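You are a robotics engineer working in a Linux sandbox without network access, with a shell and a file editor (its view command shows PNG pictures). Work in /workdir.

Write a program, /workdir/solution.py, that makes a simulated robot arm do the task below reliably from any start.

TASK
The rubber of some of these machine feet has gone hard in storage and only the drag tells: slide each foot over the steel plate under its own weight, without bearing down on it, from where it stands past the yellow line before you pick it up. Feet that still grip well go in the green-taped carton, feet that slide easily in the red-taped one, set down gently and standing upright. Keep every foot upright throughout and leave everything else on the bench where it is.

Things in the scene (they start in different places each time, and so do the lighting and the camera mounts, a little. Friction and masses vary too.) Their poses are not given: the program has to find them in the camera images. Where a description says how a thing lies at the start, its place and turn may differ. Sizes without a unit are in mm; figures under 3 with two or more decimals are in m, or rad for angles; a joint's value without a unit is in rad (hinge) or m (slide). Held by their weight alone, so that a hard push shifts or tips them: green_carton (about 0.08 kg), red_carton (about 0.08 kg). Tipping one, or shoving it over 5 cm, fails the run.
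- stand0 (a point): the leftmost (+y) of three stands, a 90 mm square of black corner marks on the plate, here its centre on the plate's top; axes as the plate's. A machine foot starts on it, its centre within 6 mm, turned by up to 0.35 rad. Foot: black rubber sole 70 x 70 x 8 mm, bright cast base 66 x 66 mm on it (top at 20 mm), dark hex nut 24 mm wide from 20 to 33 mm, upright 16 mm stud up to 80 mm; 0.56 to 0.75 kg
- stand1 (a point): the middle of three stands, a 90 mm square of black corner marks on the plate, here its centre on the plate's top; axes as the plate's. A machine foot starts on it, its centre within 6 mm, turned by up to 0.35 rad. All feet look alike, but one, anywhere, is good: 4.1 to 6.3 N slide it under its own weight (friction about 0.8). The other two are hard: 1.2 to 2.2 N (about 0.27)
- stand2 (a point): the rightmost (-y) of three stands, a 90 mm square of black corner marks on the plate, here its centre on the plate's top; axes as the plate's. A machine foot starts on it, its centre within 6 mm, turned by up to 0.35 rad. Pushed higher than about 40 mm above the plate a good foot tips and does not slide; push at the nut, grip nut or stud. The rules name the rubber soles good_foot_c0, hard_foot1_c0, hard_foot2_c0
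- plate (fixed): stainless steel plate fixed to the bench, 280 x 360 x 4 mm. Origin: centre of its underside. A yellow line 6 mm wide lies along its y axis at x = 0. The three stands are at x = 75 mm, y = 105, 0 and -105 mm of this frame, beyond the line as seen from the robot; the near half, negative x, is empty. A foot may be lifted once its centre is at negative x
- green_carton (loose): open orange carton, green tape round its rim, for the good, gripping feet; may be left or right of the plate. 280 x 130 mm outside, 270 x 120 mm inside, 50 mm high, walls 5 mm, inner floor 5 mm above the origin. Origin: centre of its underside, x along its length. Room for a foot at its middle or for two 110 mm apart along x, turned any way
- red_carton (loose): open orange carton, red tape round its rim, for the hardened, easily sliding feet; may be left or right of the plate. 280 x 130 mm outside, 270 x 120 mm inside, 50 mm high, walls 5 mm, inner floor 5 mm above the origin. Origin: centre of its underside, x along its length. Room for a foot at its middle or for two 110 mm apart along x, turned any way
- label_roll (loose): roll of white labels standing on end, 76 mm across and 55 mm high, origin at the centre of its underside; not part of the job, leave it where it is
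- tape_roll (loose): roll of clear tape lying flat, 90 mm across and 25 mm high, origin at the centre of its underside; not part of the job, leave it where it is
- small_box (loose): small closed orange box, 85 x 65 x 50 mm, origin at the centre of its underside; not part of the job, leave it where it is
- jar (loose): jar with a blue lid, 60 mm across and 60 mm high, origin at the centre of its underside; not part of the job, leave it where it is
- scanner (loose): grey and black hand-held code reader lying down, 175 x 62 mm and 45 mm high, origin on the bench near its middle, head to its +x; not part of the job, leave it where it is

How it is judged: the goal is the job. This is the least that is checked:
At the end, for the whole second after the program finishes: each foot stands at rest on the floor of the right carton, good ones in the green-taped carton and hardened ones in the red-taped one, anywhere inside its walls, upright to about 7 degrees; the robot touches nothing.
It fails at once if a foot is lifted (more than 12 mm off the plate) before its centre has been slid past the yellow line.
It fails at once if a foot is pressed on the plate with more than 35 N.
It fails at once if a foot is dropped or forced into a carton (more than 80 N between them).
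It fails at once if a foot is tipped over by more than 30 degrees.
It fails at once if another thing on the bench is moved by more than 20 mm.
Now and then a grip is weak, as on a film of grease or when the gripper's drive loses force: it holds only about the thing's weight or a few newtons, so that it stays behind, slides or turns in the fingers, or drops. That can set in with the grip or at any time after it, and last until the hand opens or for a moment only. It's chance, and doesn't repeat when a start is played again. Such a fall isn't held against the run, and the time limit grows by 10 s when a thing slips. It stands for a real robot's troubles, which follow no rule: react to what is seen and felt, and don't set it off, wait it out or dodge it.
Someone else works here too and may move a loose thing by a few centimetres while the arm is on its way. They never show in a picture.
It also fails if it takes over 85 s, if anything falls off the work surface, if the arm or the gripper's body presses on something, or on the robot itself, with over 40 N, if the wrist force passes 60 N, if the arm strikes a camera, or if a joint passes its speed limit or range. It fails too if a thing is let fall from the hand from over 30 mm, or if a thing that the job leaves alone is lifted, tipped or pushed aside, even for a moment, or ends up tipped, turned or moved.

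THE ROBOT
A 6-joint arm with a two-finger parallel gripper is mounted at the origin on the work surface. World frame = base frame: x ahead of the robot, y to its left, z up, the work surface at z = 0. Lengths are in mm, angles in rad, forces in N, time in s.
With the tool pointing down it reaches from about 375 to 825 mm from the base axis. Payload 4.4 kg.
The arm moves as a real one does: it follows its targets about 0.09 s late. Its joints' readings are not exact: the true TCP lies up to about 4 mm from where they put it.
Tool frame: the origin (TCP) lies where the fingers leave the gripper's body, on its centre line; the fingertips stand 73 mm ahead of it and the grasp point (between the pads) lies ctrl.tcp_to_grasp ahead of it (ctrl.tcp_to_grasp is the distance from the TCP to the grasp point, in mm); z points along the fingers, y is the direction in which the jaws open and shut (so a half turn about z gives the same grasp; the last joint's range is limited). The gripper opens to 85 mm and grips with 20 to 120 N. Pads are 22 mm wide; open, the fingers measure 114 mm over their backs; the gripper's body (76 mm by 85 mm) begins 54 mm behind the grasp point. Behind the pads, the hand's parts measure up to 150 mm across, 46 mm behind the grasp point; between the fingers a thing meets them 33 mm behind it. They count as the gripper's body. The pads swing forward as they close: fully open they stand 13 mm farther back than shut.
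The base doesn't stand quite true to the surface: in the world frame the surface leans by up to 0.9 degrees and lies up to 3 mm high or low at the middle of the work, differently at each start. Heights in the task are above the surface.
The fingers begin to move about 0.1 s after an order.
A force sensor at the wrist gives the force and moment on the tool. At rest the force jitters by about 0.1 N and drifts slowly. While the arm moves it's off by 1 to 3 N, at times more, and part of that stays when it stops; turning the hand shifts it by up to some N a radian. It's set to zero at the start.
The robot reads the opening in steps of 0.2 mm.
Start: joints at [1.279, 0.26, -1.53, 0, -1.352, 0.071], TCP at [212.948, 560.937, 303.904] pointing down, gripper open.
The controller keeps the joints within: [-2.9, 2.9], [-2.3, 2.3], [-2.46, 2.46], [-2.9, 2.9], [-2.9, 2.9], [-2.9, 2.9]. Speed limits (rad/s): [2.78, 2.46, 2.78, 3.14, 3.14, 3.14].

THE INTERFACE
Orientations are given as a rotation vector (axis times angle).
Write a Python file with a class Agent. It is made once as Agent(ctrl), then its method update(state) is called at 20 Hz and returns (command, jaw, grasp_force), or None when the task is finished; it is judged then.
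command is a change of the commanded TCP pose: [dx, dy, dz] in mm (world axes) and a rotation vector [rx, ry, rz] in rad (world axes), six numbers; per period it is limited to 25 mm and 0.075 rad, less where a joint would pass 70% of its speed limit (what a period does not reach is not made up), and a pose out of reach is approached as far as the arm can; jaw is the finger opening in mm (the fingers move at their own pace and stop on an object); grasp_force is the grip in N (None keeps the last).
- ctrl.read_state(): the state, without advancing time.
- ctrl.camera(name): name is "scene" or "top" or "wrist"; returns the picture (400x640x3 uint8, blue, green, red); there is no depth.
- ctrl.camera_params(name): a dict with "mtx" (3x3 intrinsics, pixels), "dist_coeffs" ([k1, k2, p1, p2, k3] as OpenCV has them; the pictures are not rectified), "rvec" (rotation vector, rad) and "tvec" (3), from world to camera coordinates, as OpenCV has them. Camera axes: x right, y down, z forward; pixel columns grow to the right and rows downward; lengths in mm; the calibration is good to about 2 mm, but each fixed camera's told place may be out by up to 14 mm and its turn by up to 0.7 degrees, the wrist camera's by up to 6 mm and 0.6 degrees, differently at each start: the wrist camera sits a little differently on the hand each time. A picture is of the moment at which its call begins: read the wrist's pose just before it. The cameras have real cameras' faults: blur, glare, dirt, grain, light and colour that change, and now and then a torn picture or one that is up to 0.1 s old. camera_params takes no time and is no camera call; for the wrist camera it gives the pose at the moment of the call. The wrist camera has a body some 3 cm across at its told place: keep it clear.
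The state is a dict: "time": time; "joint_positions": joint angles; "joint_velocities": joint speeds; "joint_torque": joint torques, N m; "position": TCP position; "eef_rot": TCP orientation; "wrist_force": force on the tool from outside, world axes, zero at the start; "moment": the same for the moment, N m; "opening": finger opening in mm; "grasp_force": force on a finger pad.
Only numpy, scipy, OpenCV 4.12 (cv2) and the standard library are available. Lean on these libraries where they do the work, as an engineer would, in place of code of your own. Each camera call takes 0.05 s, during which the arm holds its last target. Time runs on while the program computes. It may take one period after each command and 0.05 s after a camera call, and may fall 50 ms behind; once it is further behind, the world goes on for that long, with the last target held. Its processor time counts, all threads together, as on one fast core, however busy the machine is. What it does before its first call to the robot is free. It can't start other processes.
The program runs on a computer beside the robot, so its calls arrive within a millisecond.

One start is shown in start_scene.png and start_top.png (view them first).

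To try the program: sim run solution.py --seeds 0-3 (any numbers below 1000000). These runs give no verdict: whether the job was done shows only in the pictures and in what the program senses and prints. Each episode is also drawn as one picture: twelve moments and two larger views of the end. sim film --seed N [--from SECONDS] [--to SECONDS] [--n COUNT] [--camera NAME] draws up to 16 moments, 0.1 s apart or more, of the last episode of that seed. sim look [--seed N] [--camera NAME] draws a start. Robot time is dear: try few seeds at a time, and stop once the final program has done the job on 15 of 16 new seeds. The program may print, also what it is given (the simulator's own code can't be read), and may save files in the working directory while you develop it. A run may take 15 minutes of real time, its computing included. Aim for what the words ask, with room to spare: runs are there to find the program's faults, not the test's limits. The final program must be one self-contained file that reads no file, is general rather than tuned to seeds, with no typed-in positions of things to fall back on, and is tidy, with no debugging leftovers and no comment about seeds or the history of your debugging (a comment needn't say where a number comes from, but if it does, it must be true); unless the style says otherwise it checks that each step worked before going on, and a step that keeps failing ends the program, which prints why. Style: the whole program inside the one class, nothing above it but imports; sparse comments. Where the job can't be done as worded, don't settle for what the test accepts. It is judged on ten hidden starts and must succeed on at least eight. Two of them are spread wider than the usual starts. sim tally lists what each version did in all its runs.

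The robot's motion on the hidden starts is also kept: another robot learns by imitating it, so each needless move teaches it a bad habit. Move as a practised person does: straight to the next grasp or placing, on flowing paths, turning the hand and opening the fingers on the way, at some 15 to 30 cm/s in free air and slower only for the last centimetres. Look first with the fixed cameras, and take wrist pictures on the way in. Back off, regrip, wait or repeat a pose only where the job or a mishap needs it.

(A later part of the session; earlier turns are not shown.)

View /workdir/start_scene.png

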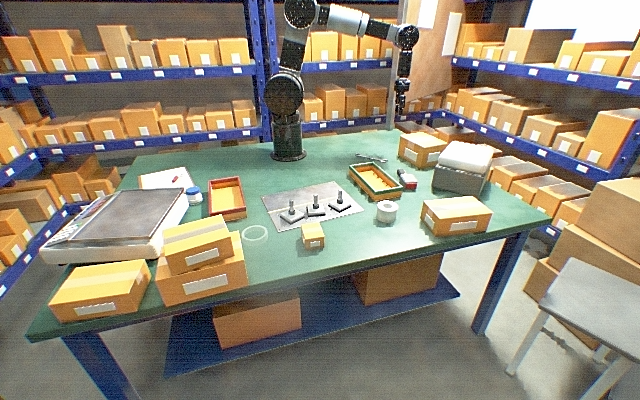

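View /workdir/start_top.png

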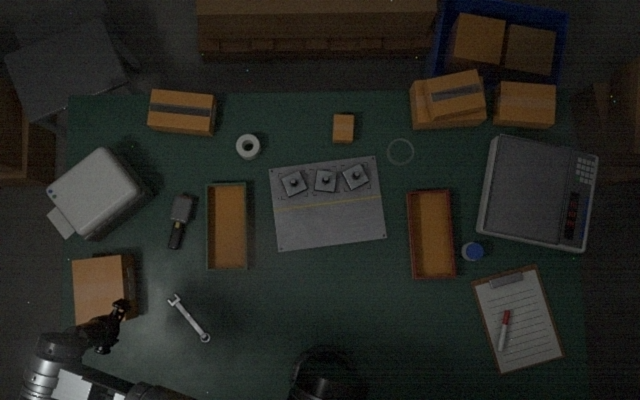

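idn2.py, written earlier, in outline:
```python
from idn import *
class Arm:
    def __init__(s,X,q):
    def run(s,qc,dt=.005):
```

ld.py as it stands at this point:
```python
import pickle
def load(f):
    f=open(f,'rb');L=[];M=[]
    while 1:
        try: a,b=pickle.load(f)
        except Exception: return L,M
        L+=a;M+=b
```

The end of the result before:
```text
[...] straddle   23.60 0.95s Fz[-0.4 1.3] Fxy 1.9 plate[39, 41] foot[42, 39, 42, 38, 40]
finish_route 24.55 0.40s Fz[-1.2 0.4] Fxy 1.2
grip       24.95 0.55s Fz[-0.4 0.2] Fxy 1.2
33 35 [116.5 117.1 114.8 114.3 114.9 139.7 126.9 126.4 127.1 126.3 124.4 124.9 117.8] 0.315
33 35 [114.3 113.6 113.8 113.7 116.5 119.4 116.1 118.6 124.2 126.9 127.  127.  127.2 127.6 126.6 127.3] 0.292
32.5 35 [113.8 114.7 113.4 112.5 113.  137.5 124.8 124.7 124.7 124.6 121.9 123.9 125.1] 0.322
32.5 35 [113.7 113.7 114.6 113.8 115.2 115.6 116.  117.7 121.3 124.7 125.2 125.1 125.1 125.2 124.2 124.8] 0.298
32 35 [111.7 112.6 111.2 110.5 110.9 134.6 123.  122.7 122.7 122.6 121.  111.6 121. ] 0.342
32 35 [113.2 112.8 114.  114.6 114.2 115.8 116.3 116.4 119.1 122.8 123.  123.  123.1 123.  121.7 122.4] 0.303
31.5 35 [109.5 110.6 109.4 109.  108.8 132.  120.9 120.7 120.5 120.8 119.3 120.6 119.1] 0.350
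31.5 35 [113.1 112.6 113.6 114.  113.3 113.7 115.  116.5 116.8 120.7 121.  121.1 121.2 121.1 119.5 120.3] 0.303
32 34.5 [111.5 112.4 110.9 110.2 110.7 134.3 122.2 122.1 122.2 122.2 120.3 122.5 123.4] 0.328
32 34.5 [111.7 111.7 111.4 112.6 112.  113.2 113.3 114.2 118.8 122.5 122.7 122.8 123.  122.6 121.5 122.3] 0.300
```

```bash
cd /workdir; python3 an.py d/r13323.pkl 7.5 9.3 0;cp a.png b.png;  python3 an.py d/r13323.pkl 32 34.2 2; python3 an.py d/r13323.pkl 15 16 1; python3 an.py d/r13323.pkl 23.8 25 0; cp a.png c.png;python3 an.py d/r13323.pkl 32 34.2 0 >/dev/null; python3 -c "
import cv2,numpy as np
cv2.imwrite('a.png',np.vstack([cv2.imread(x+'.png') for x in 'bca']))"
```

View /workdir/a.png

```text
     >> 7.55 foot_edges () [524.51 -91.84  71.97  -0.36   0.     0.  ] s=0.30 cpu=11
     >> 7.85 foot_edges () [ 502.34 -171.24   71.66   -0.26    0.      0.  ] s=0.32 cpu=11
     >> 8.15 foot_edges () [ 478.93 -249.97   69.31   -0.16    0.      0.  ] s=0.31 cpu=15
     >> 8.45 foot_edges () [ 455.28 -327.15   73.07   -0.07    0.      0.  ] s=0.31 cpu=11
     >> 8.65 carton_edges ('green',) [ 430.57 -383.94    1.76   -0.03    0.      0.  ] s=0.32 cpu=34
     >> 8.65 foot_edges () [ 442.41 -376.36   74.58   -0.05    0.      0.  ] s=0.32 cpu=11
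     >> 8.85 carton_edges ('green',) [ 435.47 -382.43   -4.56   -0.05    0.      0.  ] s=0.39 cpu=35
     >> 9.05 carton_edges ('green',) [ 435.53 -382.9    -4.56   -0.05    0.      0.  ] s=0.37 cpu=35
     >> 9.25 carton_edges ('green',) [ 435.32 -384.26  -12.47   -0.04    0.      0.  ] s=0.30 cpu=30
deliver   32.00 [-137.5   123.    187.5     0.06] e[ 26.2 -31.7   9.1] F[ 0.4 -0.8 -6.9] o15.2 g25.5
deliver   32.10 [-155.4   143.7   187.7     0.09] e[ 26.1 -31.3   9.1] F[-0.4 -0.2 -6.7] o15.2 g25.5
     >> 32.15 foot_edges () [453.37 181.81  72.06  -0.23   0.     0.  ] s=0.34 cpu=11
deliver   32.25 [-183.3   175.7   187.8     0.13] e[ 25.1 -29.6   9. ] F[-0.5  0.5 -6.7] o15.2 g25.5
deliver   32.35 [-199.8   194.8   188.3     0.16] e[ 26.3 -30.9   9.2] F[ 0.8  1.  -5.6] o15.2 g25.5
deliver   32.45 [-218.3   216.1   188.4     0.19] e[ 33.4 -40.9   9.1] F[ 0.4 -0.3 -6.6] o15.2 g25.5
     >> 32.45 foot_edges () [408.9  255.31  76.23  -0.16   0.     0.  ] s=0.21 cpu=13
deliver   32.60 [-245.    246.    188.5     0.22] e[ 24.9 -29.3   9. ] F[ 1.  -1.  -6.3] o15.2 g25.5
     >> 32.65 carton_edges ('red',) [403.51 336.99   8.45  -0.05   0.     0.  ] s=0.50 cpu=28
     >> 32.65 foot_edges () [377.04 293.29  73.03  -0.11   0.     0.  ] s=0.28 cpu=11
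deliver   32.75 [-273.9   273.9   187.7     0.25] e[ 13.5 -18.7   5.7] F[-1.5  1.  -6.4] o15.2 g25.5
set_down  32.85 [-285.4   286.7   188.3     0.25] e[ 6.2 -8.6  1.2] F[-1.6  1.2 -6.6] o15.2 g25.5
     >> 32.85 carton_edges ('red',) [399.97 336.1   -1.1   -0.05   0.     0.  ] s=0.41 cpu=34
     >> 32.85 foot_edges () [350.29 327.76  71.41  -0.05   0.     0.  ] s=0.26 cpu=15
set_down  33.00 [-291.2   296.6   191.7     0.24] e[1.9 2.1 7.3] F[-0.5  0.9 -5.9] o15.2 g25.5
     >> 33.05 carton_edges ('red',) [400.17 333.59  -0.24  -0.05   0.     0.  ] s=0.49 cpu=19
set_down  33.15 [-291.5   296.2   189.6     0.24] e[ 2.7  2.4 23.3] F[-1.4 -1.3 -5.4] o15.2 g25.5
set_down  33.25 [-289.6   299.1   181.3     0.24] e[ 6.2  6.6 36.4] F[ 1.1  0.7 -4.4] o15.2 g25.6
     >> 33.25 carton_edges ('red',) [402.81 338.84  -7.35  -0.05   0.     0.  ] s=0.48 cpu=30
set_down  33.40 [-293.1   293.7   153.6     0.24] e[ 2.1  1.9 18.8] F[-0.6 -0.  -6.7] o15.2 g25.5
set_down  33.50 [-295.1   290.6   137.5     0.24] e[-0.9 -2.   9.1] F[-0.7 -0.3 -6.7] o15.2 g25.5
set_down  33.60 [-295.5   290.1   128.1     0.24] e[-2.1 -4.2  4.3] F[-0.1  0.2 -6.6] o15.2 g25.5
set_down  33.70 [-294.9   291.    123.      0.24] e[-2.  -4.4  2.3] F[-0.3  0.2 -6.5] o15.2 g25.5
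set_down  33.80 [-294.9   291.8   119.5     0.24] e[ 0.   0.  -0.5] F[-3.1 -2.4  1.8] o15.2 g26.4
set_down  33.90 [-294.7   292.5   118.9     0.24] e[ 0.2  0.7 -1. ] F[-4.1 -4.9 33.1] o15.2 g29.7
set_down  34.00 [-294.    293.7   119.8     0.24] e[ 1.1  1.8 -0.4] F[ 0.  -0.1  0.2] o28.5 g0.0
set_down  34.10 [-293.9   293.8   120.4     0.24] e[ 1.2  1.9 -2.9] F[0.3 0.3 0.1] o43.4 g0.0
set_down  34.20 [-294.1   293.5   121.1     0.24] e[  1.    1.7 -12.3] F[-0.  -0.1 -0.4] o49.9 g0.0
grip      15.00 [ -44.3  -102.9   105.4    -0.11] e[-4.1  0.7 -1.6] F[-0.7  0.2  0.1] o50.1 g0.0
grip      15.05 [ -44.1  -102.9   105.8    -0.11] e[-5.7  0.9 -2.7] F[-0.   0.1 -0.1] o50.1 g0.0
grip      15.10 [ -43.4  -102.9   106.2    -0.11] e[-6.5  1.  -3.7] F[-1.4  0.5 -0.2] o50.1 g0.0
grip      15.15 [ -42.1  -102.8   107.4    -0.11] e[-6.1  1.  -3.8] F[-0.5  0.2 -0.1] o50.1 g0.0
grip      15.20 [ -40.1  -102.7   109.3    -0.11] e[-4.7  1.  -3.3] F[-0.1  0.6 -0.2] o50.1 g0.0
grip      15.25 [ -37.4  -102.6   111.3    -0.11] e[-2.2  0.8 -2.8] F[-0.3  0.3 -0.2] o50.1 g0.0
grip      15.30 [ -35.1  -102.5   112.9    -0.11] e[-0.   0.6 -2.5] F[0.3 0.2 0.3] o44.2 g0.0
grip      15.35 [ -33.9  -102.5   114.1    -0.11] e[ 1.2  0.5 -2.8] F[0.2 0.2 0.2] o36.7 g0.0
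grip      15.40 [ -33.8  -102.5   114.8    -0.11] e[ 1.3  0.5 -3.4] F[0.6 0.  0.7] o29.3 g0.0
grip      15.45 [ -34.4  -102.5   114.9    -0.11] e[ 0.7  0.6 -4.7] F[ 1.7 -0.1  2. ] o21.7 g1.4
deliver   15.50 [ -35.4  -102.5   115.     -0.11] e[-0.3  0.6 -6.2] F[0.6 0.4 7.2] o15.2 g27.5
deliver   15.55 [ -36.2  -102.6   115.4    -0.11] e[-1.1  0.7 -7.8] F[-0.8  0.2 -5.5] o15.2 g26.0
deliver   15.60 [ -36.7  -102.6   116.2    -0.11] e[-1.7  0.8 -9.8] F[-0.2 -0.1 -5.9] o15.2 g26.0
deliver   15.65 [ -37.1  -102.6   117.8    -0.11] e[ -2.1   0.8 -12.3] F[ 0.3  0.2 -6.2] o15.2 g26.0
deliver   15.70 [ -37.6  -102.6   120.1    -0.11] e[ -2.4   0.6 -15.2] F[ 0.1  0.1 -6. ] o15.2 g26.0
deliver   15.75 [ -37.9  -102.6   123.5    -0.11] e[ -2.4  -0.6 -17.8] F[-0.4  0.5 -6.3] o15.2 g26.0
deliver   15.80 [ -37.8  -102.6   128.3    -0.11] e[ -1.6  -3.4 -19. ] F[ 0.   0.7 -6. ] o15.2 g26.0
set_down  15.85 [ -37.5  -102.5   134.4    -0.11] e[  1.3 -13.5 -22.2] F[ 0.2 -0.5 -6.1] o15.2 g26.0
     >> 15.85 foot_edges () [551.98 -87.79  15.63  -0.     0.     0.  ] s=0.28 cpu=15
set_down  15.95 [-36.6  -99.2  149.3   -0.11] e[  3.6 -14.8 -10. ] F[ 1.6 -1.5 -4.6] o15.2 g26.0
set_down  16.00 [-36.2  -95.3  156.1   -0.11] e[  5.  -12.7  -4.6] F[-0.1 -1.9 -5.6] o15.2 g26.0
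     >> 24.00 foot_edges () [467.74 268.46  71.16  -0.01   0.     0.  ] s=0.29 cpu=11
     >> 24.20 carton_edges ('red',) [399.14 338.35   7.67  -0.04   0.     0.  ] s=0.58 cpu=31
     >> 24.20 foot_edges () [455.22 316.    69.9   -0.     0.     0.  ] s=0.28 cpu=11
     >> 24.40 carton_edges ('red',) [403.89 331.9   -3.69  -0.05   0.     0.  ] s=0.49 cpu=34
     >> 24.60 carton_edges ('red',) [403.85 331.87  -3.63  -0.05   0.     0.  ] s=0.49 cpu=25
     >> 24.80 carton_edges ('red',) [402.94 337.56  -0.82  -0.05   0.     0.  ] s=0.45 cpu=32
```

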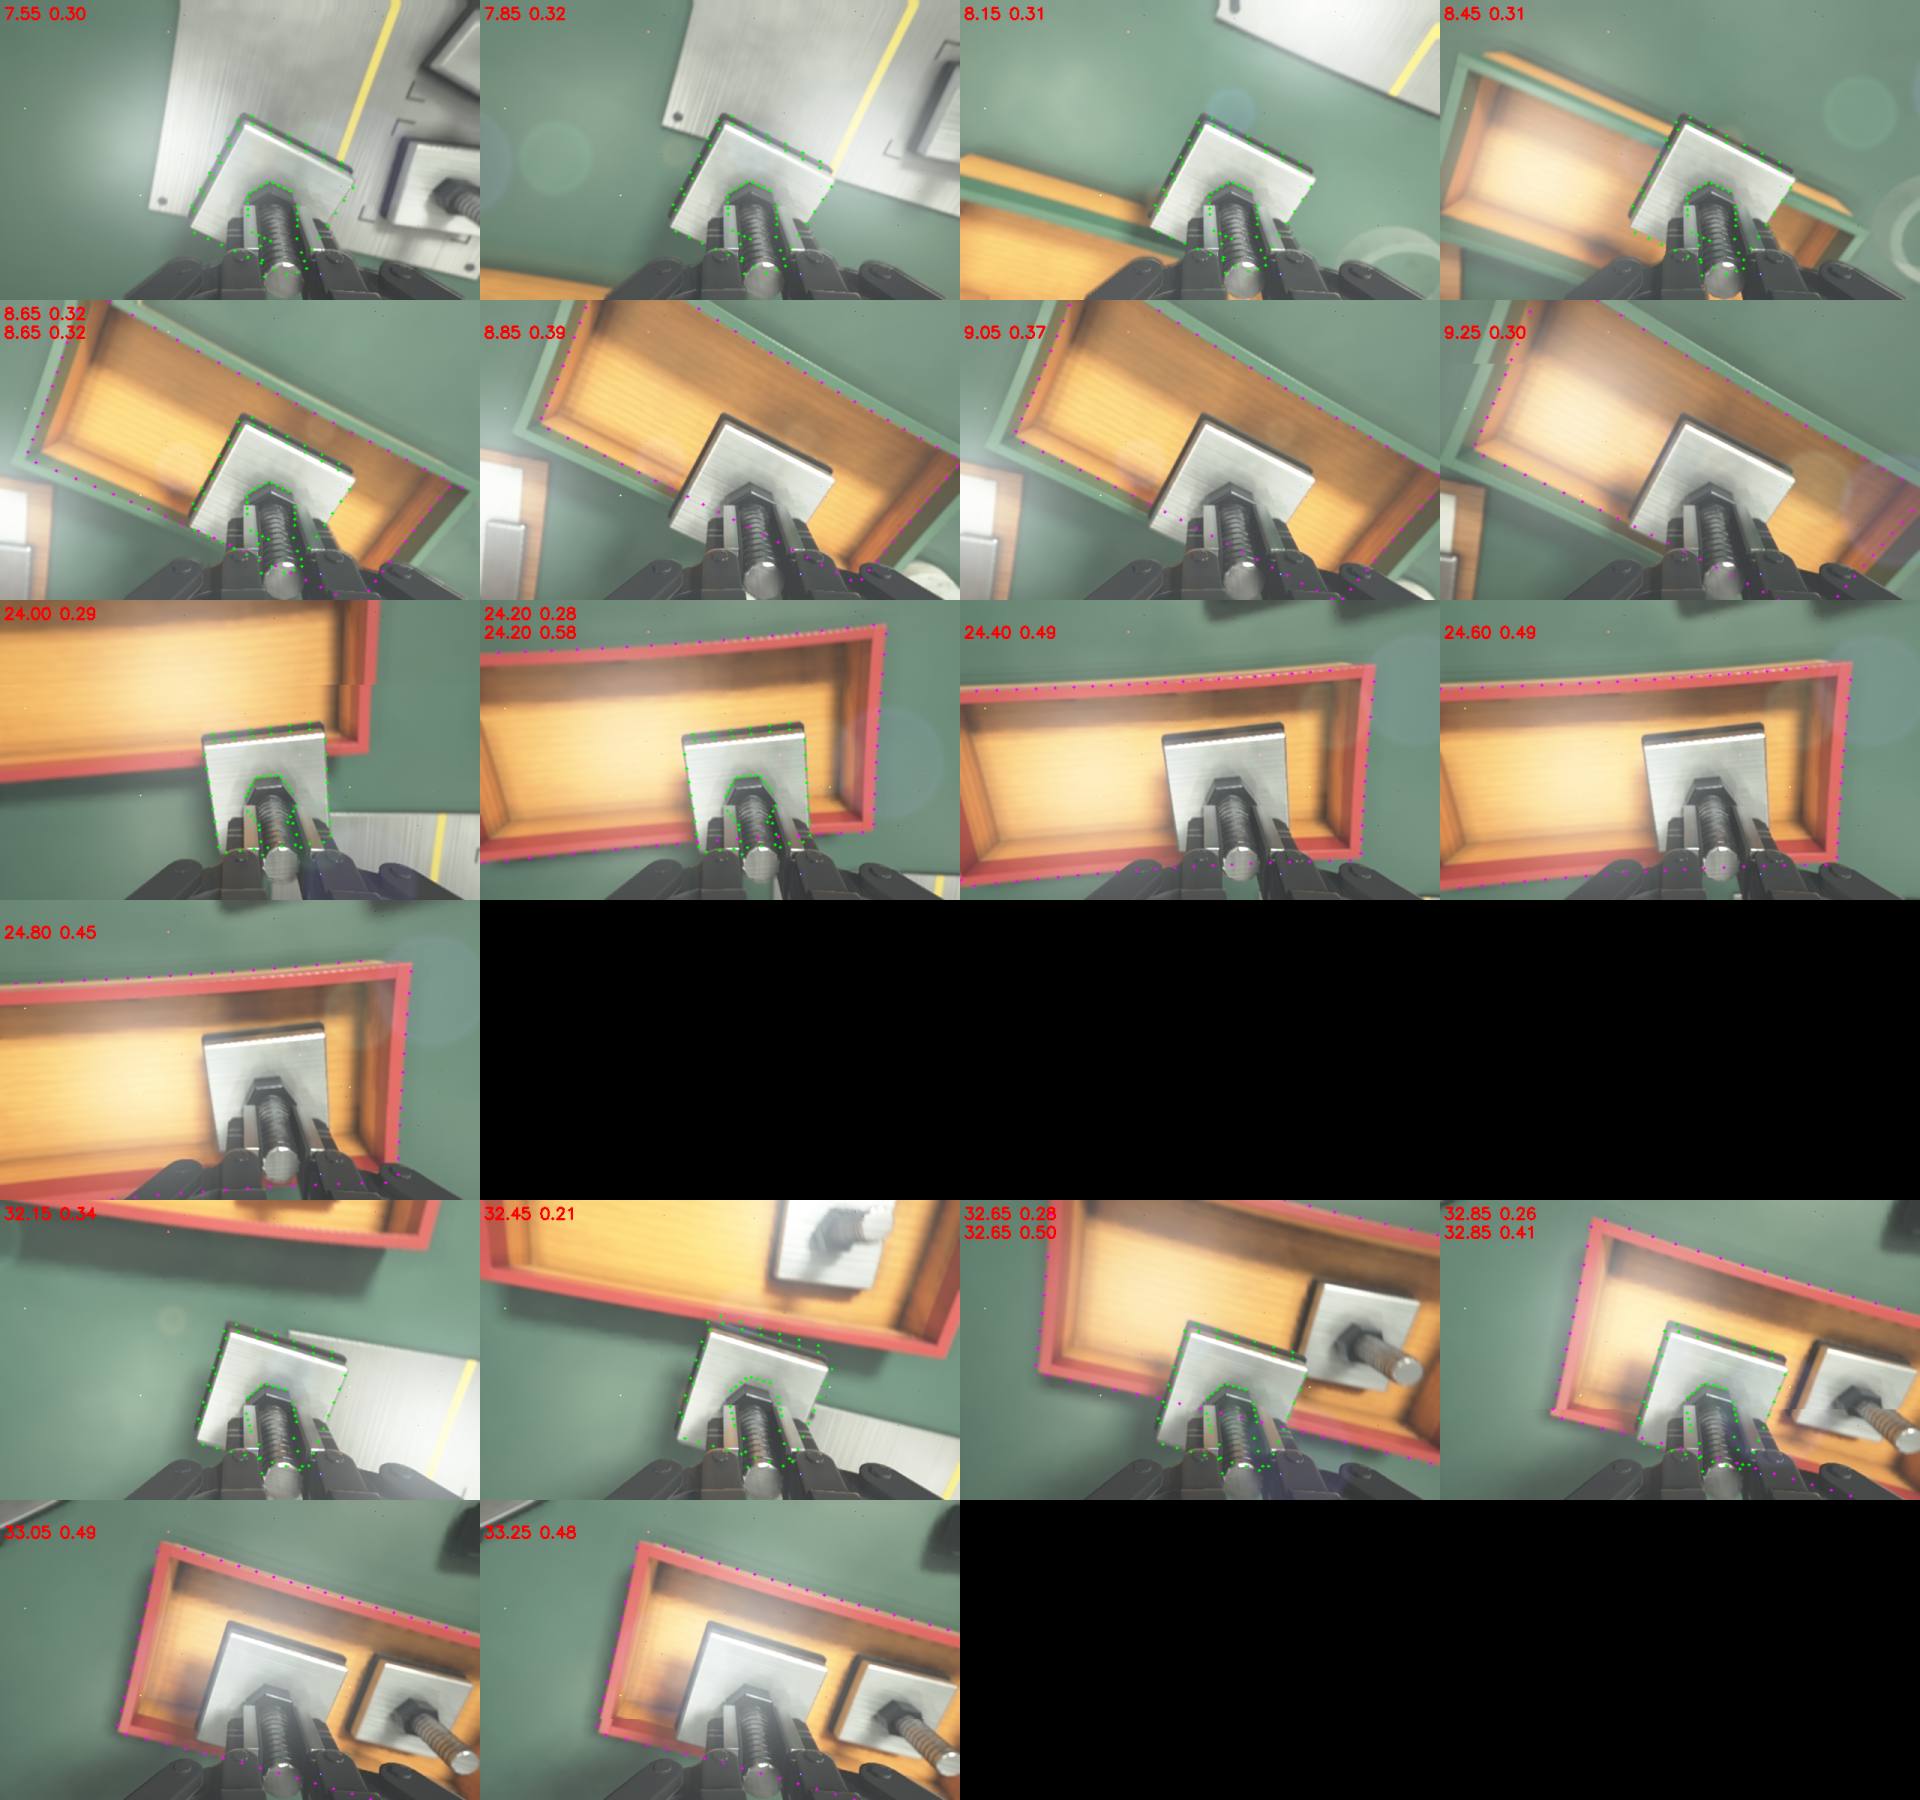

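```bash
cd /workdir; python3 an.py d/r13323.pkl 9.5 10.1 1 | cut -c1-110; python3 an.py d/r13323.pkl 28.1 29.2 1| cut -c1-110
cat > idn4.py <<'E'
from idn2 import *
from ld import load
from scipy.optimize import differential_evolution as de
segs=[]
for f,a,b in [('d/r13322.pkl',2.3,6.2),('d/r13323.pkl',11.5,15.8),('d/r13064.pkl',2.3,5.8)]:
    L=[l for l in load(f)[0] if a<=l[1]['time']<=b]
    T=np.array([round(l[1]['time']/.05) for l in L]);Q=np.array([l[1]['joint_positions'][1:3] for l in L]);aim=np.array([l[2][:3] for l in L])
    for i in range(1,len(L)-1):
        if T[i+1]-T[i]>1: pass
    segs.append((T,Q,ik(aim)[:,1:]))
def sim(X):
    R=[]
    for T,Q,C in segs:
        A=Arm(X,Q[0]);A.v+=(Q[2]-Q[0])/(T[2]-T[0])/.05;o=[]
        for i in range(1,len(T)):
            if T[i]-T[i-1]>1: A.run(A.prev+.5*(A.prev-C[max(i-3,0)]) *0)
            c=C[i-1]+(.5*(C[i-1]-C[i-2]) if i+1<len(T) and T[i+1]-T[i]>1 and i>1 else 0)
            o.append(A.run(c)-Q[i])
        o=np.array(o)[22:];o=o-o.mean(0);R.append(np.concatenate([o[...,0],o[...,1]]))
    return np.concatenate(R).T*1000
B=[(4.9,5),(1,8),(.5,6),(.5,6),(.5,10),(.3,8),(1,6),(1,5),(0,10),(0,10),(.3,6),(.2,4),(0,.9),(1,10),(0,1.2)]
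np.seterr(all='ignore');print(np.sqrt((sim(np.load('arm.npy'))**2).mean()))
o=de(lambda X:np.nan_to_num(np.sqrt((sim(X.T)**2).mean(1)),nan=1e9),B,vectorized=True,updating='deferred',popsize=10,maxiter=200,polish=False,seed=1,tol=1e-4);print(o.x,o.fun);np.save('arm2.npy',o.x)
E
python3 idn4.py
```

```text
set_down  9.50 [-120.   -410.1   130.      0.47] e[-0.2  2.2  2.4] F[ 0.1 -0.1 -7. ] o15.2 g27.9
set_down  9.55 [-120.   -410.1   127.7     0.47] e[-0.2  2.5  1.3] F[ 0.   0.4 -6.7] o15.2 g27.9
set_down  9.60 [-119.8  -410.2   126.4     0.47] e[-0.   2.5  0.9] F[ 0.   0.1 -6.5] o15.2 g27.9
set_down  9.65 [-119.4  -410.5   126.1     0.47] e[0.4 2.2 1.2] F[ 0.2  0.1 -5.7] o15.2 g27.9
set_down  9.70 [-119.   -410.7   126.      0.47] e[0.8 1.9 1.7] F[ 0.3  0.2 -5.7] o15.2 g27.9
set_down  9.75 [-118.6  -411.    126.      0.47] e[1.2 1.6 2.2] F[ 0.2  0.2 -5.7] o15.2 g27.9
set_down  9.80 [-118.3  -411.2   126.      0.47] e[1.5 1.4 2.7] F[ 0.1  0.2 -5.8] o15.2 g27.9
set_down  9.85 [-118.   -411.3   126.      0.47] e[1.7 1.2 3.2] F[-0.   0.3 -5.9] o15.2 g27.9
set_down  9.90 [-117.7  -411.5   126.      0.47] e[ 0.  -0.  -0.5] F[ 0.3  0.2 -2.3] o15.2 g28.2
set_down  9.95 [-117.7  -411.5   125.8     0.47] e[ 0.  -0.  -0.7] F[ 0.4 -0.1 -5.2] o15.2 g27.3
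set_down  10.00 [-117.7  -411.5   125.6     0.47] e[-0.   0.  -0.9] F[ 0.3  0.2 -5.7] o15.2 g27.3
set_down  10.05 [-117.7  -411.5   125.7     0.47] e[ 0.  -0.  -0.8] F[-0.   0.2  0.2] o21.1 g0.0
set_down  10.10 [-117.7  -411.5   125.7     0.47] e[ 0. -0. -1.] F[-0.4 -0.4  0.2] o28.5 g0.0
slide     28.10 [ 79.     0.5  126.9   -0.11] e[-0.2 -0.6 15.2] F[-0.1  0.   0.3] o50.1 g0.0
slide     28.15 [ 78.     0.5  118.1   -0.11] e[-1.  -0.5  9.3] F[-0.4 -0.6 -0.7] o50.1 g0.0
slide     28.20 [ 77.2    0.4  111.    -0.11] e[-1.5 -0.5  4.5] F[-0.1 -0.7 -0.3] o50.1 g0.0
slide     28.25 [ 76.7    0.7  105.9   -0.11] e[-1.3 -0.3  1.3] F[ 0.5 -0.4 -1. ] o50.1 g0.0
slide     28.30 [ 76.6    0.8  102.9   -0.11] e[-0.4 -0.2 -0.2] F[-0.2 -0.2 -0.5] o50.1 g0.0
slide     28.35 [ 76.8    0.9  101.6   -0.11] e[ 1.  -0.3 -0.4] F[-0.1 -0.2  0.3] o50.1 g0.0
slide     28.40 [ 76.6    1.   100.5   -0.11] e[ 2.3 -0.3 -0.7] F[0.4 0.2 0.1] o50.1 g0.0
slide     28.45 [75.8   1.1  99.2  -0.11] e[ 3.1 -0.3 -1.3] F[ 0.4  0.1 -0.1] o50.1 g0.0
slide     28.50 [74.4   1.1  98.2  -0.11] e[ 3.3 -0.3 -1.7] F[ 0.4  0.1 -0. ] o50.1 g0.0
slide     28.55 [72.7   1.1  97.6  -0.11] e[ 3.3 -0.3 -1.6] F[0.1 0.  0.1] o50.1 g0.0
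slide     28.60 [71.1   1.1  97.5  -0.11] e[ 3.3 -0.3 -1.1] F[ 0.1  0.  -0.2] o50.1 g0.0
slide     28.65 [69.5   1.1  97.9  -0.11] e[ 3.4 -0.3 -0.1] F[ 0.4 -0.2  0. ] o50.1 g0.0
slide     28.70 [68.2   1.2  98.5  -0.11] e[ 3.9 -0.3  1.1] F[ 0.4 -0.3  0.2] o50.1 g0.0
slide     28.75 [67.    1.3  99.   -0.11] e[ 4.8 -0.3  2.1] F[0.2 0.2 0.2] o50.1 g0.0
slide     28.80 [65.7   1.4  99.3  -0.11] e[ 6.  -0.3  2.6] F[ 0.4 -0.1  0.4] o50.1 g0.0
slide     28.85 [64.2   1.4  99.1  -0.11] e[ 7.3 -0.4  2.6] F[0.4 0.1 0.5] o50.1 g0.0
slide     28.90 [62.1   1.4  98.6  -0.11] e[ 8.5 -0.6  2.1] F[-0.   0.2  0.1] o50.1 g0.0
slide     28.95 [59.5   1.4  97.7  -0.11] e[ 9.4 -0.7  1. ] F[ 1.8 -0.3  1.6] o50.1 g1.8
slide     29.00 [56.4   1.3  96.9  -0.11] e[10.  -0.9 -0.1] F[ 1.6 -0.3  1.1] o50.1 g0.8
slide     29.05 [52.7   1.3  96.3  -0.11] e[10.1 -0.9 -1. ] F[ 1.4 -0.8  0.8] o50.1 g0.5
slide     29.10 [48.7   1.2  96.1  -0.11] e[ 9.8 -1.  -1.5] F[ 1.2 -0.7  0.5] o50.1 g0.4
slide     29.15 [44.6   1.1  96.3  -0.11] e[ 9.5 -1.  -1.6] F[ 0.7 -0.2 -0.4] o50.1 g0.3
slide     29.20 [40.7   1.2  97.   -0.11] e[ 9.3 -1.  -1.2] F[ 0.2 -0.5 -0.2] o50.1 g0.3
1.3133114822387213
[4.9972 3.098  2.2983 1.7623 4.3399 0.3061 2.1021 1.6524 1.5366 9.904  3.4245 0.2972 0.2208 6.7988 0.7664] 1.021481863549152
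```

```bash
cd /workdir; sim film --seed 2 --from 9.4 --to 10.5 --n 12 --camera wrist; python3 an.py d/r13323.pkl 29.2 30.3 1| cut -c1-110
```

```text
picture: /workdir/pics/part_0_2.png
slide     29.20 [40.7   1.2  97.   -0.11] e[ 9.3 -1.  -1.2] F[ 0.2 -0.5 -0.2] o50.1 g0.3
slide     29.25 [37.    1.2  98.   -0.11] e[ 9.3 -0.9 -0.5] F[ 0.6 -0.3 -0.3] o50.1 g0.3
slide     29.30 [33.6   1.3  99.   -0.11] e[ 9.6 -0.9  0.3] F[ 0.8 -0.5 -1. ] o50.1 g0.4
slide     29.35 [ 30.2    1.4  100.    -0.11] e[10.  -0.8  1.1] F[ 0.8 -0.2 -0.3] o50.1 g0.4
slide     29.40 [ 26.8    1.4  100.6   -0.11] e[10.3 -0.8  1.5] F[ 1.  -0.2 -0.3] o50.1 g0.4
slide     29.45 [ 23.2    1.4  100.8   -0.11] e[10.5 -0.8  1.5] F[ 1.3 -0.2 -0.4] o50.1 g0.4
slide     29.50 [ 19.4    1.4  100.8   -0.11] e[10.5 -0.8  1.2] F[ 1.5 -0.   0. ] o50.1 g0.4
slide     29.55 [ 15.5    1.4  100.6   -0.11] e[10.3 -0.9  0.8] F[1.6 0.1 1.1] o50.1 g0.5
slide     29.60 [ 11.6    1.3  100.3   -0.11] e[10.1 -0.9  0.4] F[ 1.1 -0.5  0.9] o50.1 g0.5
slide     29.65 [  7.7    1.3  100.1   -0.11] e[10.  -0.9 -0.1] F[ 1.1 -0.4  1.5] o50.1 g0.5
slide     29.70 [  3.8    1.2  100.1   -0.11] e[ 9.9 -0.9 -0.4] F[0.9 0.2 1.2] o50.1 g0.5
slide     29.75 [  0.     1.2  100.2   -0.11] e[ 9.8 -0.9 -0.6] F[0.4 0.1 0.1] o50.1 g0.4
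slide     29.80 [ -3.8    1.2  100.5   -0.11] e[ 9.7 -0.9 -0.7] F[ 0.5 -0.4 -0.7] o50.1 g0.3
slide     29.85 [ -7.5    1.2  100.8   -0.11] e[ 9.7 -0.9 -0.7] F[ 0.6 -0.1 -1. ] o50.1 g0.3
slide     29.90 [-11.2    1.2  101.2   -0.11] e[ 9.7 -0.9 -0.5] F[ 0.2 -0.3 -1. ] o50.1 g0.4
slide     29.95 [-14.9    1.2  101.7   -0.11] e[ 9.8 -0.9 -0.3] F[ 0.2 -0.7 -0.5] o50.1 g0.3
slide     30.00 [-18.6    1.3  102.1   -0.11] e[ 9.9 -0.9 -0.1] F[-0.2 -0.5  0.1] o50.1 g0.0
slide     30.05 [-22.2    1.3  102.6   -0.11] e[10.  -0.9  0.2] F[ 8.4 -1.2  1.1] o50.1 g2.7
grip      30.10 [-25.8    1.3  102.9   -0.11] e[10.  -0.9  0.3] F[ 2.  -0.6 -1.7] o50.1 g0.9
grip      30.15 [-29.6    1.3  103.2   -0.11] e[ 9.4 -0.8  0.2] F[ 0.1 -0.  -0.1] o50.1 g0.2
grip      30.20 [-33.4    1.3  103.3   -0.11] e[ 8.  -0.7 -0.1] F[ 0.6  0.1 -0.7] o50.1 g0.4
grip      30.25 [-37.     1.3  103.5   -0.11] e[ 5.6 -0.4 -0.5] F[ 0.3  0.2 -0.6] o50.1 g0.3
grip      30.30 [-40.2    1.2  103.9   -0.11] e[ 2.4 -0.1 -1.1] F[ 0.4  0.2 -0.8] o50.1 g0.3
```

View /workdir/pics/part_0_2.png

```bash
cd /workdir; python3 -c "
from ld import *
L,M=load('d/r13323.pkl')
for t,st,a,j,pl in L:
    if 9.5<st['time']<10.3 or 6<st['time']<6.3: print('%.2f'%st['time'],st['position'].round(2),st['wrist_force'].round(2),st['moment'].round(3),round(st['grasp_force'],2),pl.round(3))
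"
```

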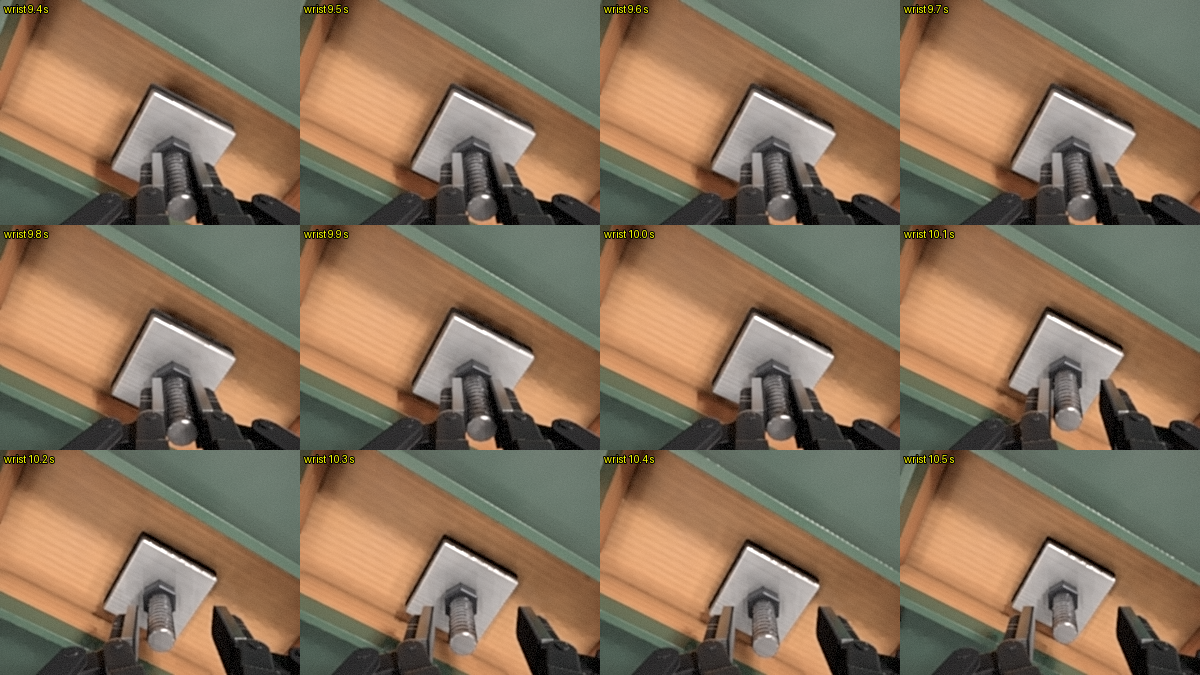

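```text
6.05 [566.48 123.24 114.27] [ 2.96 -1.03  3.13] [-0.185 -0.635 -0.008] 1.82 [ 5.97907e+02  1.35010e+01  5.38300e+00 -1.06000e-01 -7.00000e-03
  3.00000e-03]
6.10 [568.02 123.7  115.19] [ 1.87 -0.22 -2.36] [-0.057 -0.278 -0.002] 0.88 [ 5.97907e+02  1.35010e+01  5.38300e+00 -1.06000e-01 -7.00000e-03
  3.00000e-03]
6.15 [569.65 124.18 116.59] [ 2.08 -0.31 -1.94] [-0.098 -0.309 -0.004] 0.89 [ 5.97907e+02  1.35010e+01  5.38300e+00 -1.06000e-01 -7.00000e-03
  3.00000e-03]
6.20 [571.35 124.72 118.02] [-5.66  1.23 -6.08] [ 0.157  1.091 -0.015] 28.47 [ 5.97907e+02  1.35010e+01  5.38300e+00 -1.06000e-01 -7.00000e-03
  3.00000e-03]
6.25 [573.04 124.98 119.18] [ 0.39  0.1  -6.24] [ 0.117 -0.015  0.002] 27.98 [ 5.97907e+02  1.35010e+01  5.38300e+00 -1.06000e-01 -7.00000e-03
  3.00000e-03]
9.55 [ 435.13 -381.59  133.05] [ 0.03  0.36 -6.72] [0.033 0.001 0.001] 27.93 [ 5.97907e+02  1.35010e+01  5.38300e+00 -1.06000e-01 -7.00000e-03
  3.00000e-03]
9.60 [ 435.31 -381.72  131.82] [ 0.01  0.07 -6.48] [ 0.037 -0.003  0.01 ] 27.93 [ 5.97907e+02  1.35010e+01  5.38300e+00 -1.06000e-01 -7.00000e-03
  3.00000e-03]
9.65 [ 435.7  -382.01  131.45] [ 0.21  0.12 -5.7 ] [ 0.026 -0.009  0.004] 27.93 [ 5.97907e+02  1.35010e+01  5.38300e+00 -1.06000e-01 -7.00000e-03
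  3.00000e-03]
9.70 [ 436.13 -382.34  131.38] [ 0.28  0.19 -5.7 ] [ 0.023 -0.019  0.002] 27.93 [ 5.97907e+02  1.35010e+01  5.38300e+00 -1.06000e-01 -7.00000e-03
  3.00000e-03]
9.75 [ 436.51 -382.62  131.37] [ 0.23  0.21 -5.75] [ 0.024 -0.018  0.007] 27.93 [ 5.97907e+02  1.35010e+01  5.38300e+00 -1.06000e-01 -7.00000e-03
  3.00000e-03]
9.80 [ 436.79 -382.84  131.37] [ 0.12  0.2  -5.78] [ 0.027 -0.009  0.004] 27.94 [ 5.97907e+02  1.35010e+01  5.38300e+00 -1.06000e-01 -7.00000e-03
  3.00000e-03]
9.85 [ 437.03 -383.02  131.37] [-0.01  0.33 -5.87] [ 0.026 -0.002  0.007] 27.94 [ 5.97907e+02  1.35010e+01  5.38300e+00 -1.06000e-01 -7.00000e-03
  3.00000e-03]
9.90 [ 437.28 -383.21  131.39] [ 0.29  0.15 -2.27] [ 0.007 -0.045  0.004] 28.17 [ 5.97907e+02  1.35010e+01  5.38300e+00 -1.06000e-01 -7.00000e-03
  3.00000e-03]
9.95 [ 437.32 -383.23  131.15] [ 0.42 -0.11 -5.22] [-0.051 -0.078 -0.001] 27.32 [ 5.97907e+02  1.35010e+01  5.38300e+00 -1.06000e-01 -7.00000e-03
  3.00000e-03]
10.00 [ 437.27 -383.2   131.03] [ 0.27  0.17 -5.67] [ 0.007 -0.061  0.003] 27.31 [ 5.97907e+02  1.35010e+01  5.38300e+00 -1.06000e-01 -7.00000e-03
  3.00000e-03]
10.05 [ 437.28 -383.22  131.06] [-0.02  0.15  0.15] [ 0.007 -0.002 -0.003] 0.0 [ 5.97907e+02  1.35010e+01  5.38300e+00 -1.06000e-01 -7.00000e-03
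  3.00000e-03]
10.10 [ 437.28 -383.24  131.07] [-0.44 -0.41  0.17] [-0.044  0.029 -0.   ] 0.0 [ 5.97907e+02  1.35010e+01  5.38300e+00 -1.06000e-01 -7.00000e-03
  3.00000e-03]
10.15 [ 437.29 -383.22  131.06] [ 0.09  0.22 -0.06] [ 0.012 -0.014  0.001] 0.0 [ 5.97907e+02  1.35010e+01  5.38300e+00 -1.06000e-01 -7.00000e-03
  3.00000e-03]
10.20 [ 437.09 -383.08  131.07] [ 0.05 -0.19  0.2 ] [-0.008 -0.014  0.003] 0.0 [ 5.97907e+02  1.35010e+01  5.38300e+00 -1.06000e-01 -7.00000e-03
  3.00000e-03]
10.25 [ 436.42 -382.58  131.06] [ 0.06 -0.38  0.02] [-0.005 -0.008  0.001] 0.0 [ 5.97907e+02  1.35010e+01  5.38300e+00 -1.06000e-01 -7.00000e-03
  3.00000e-03]
```

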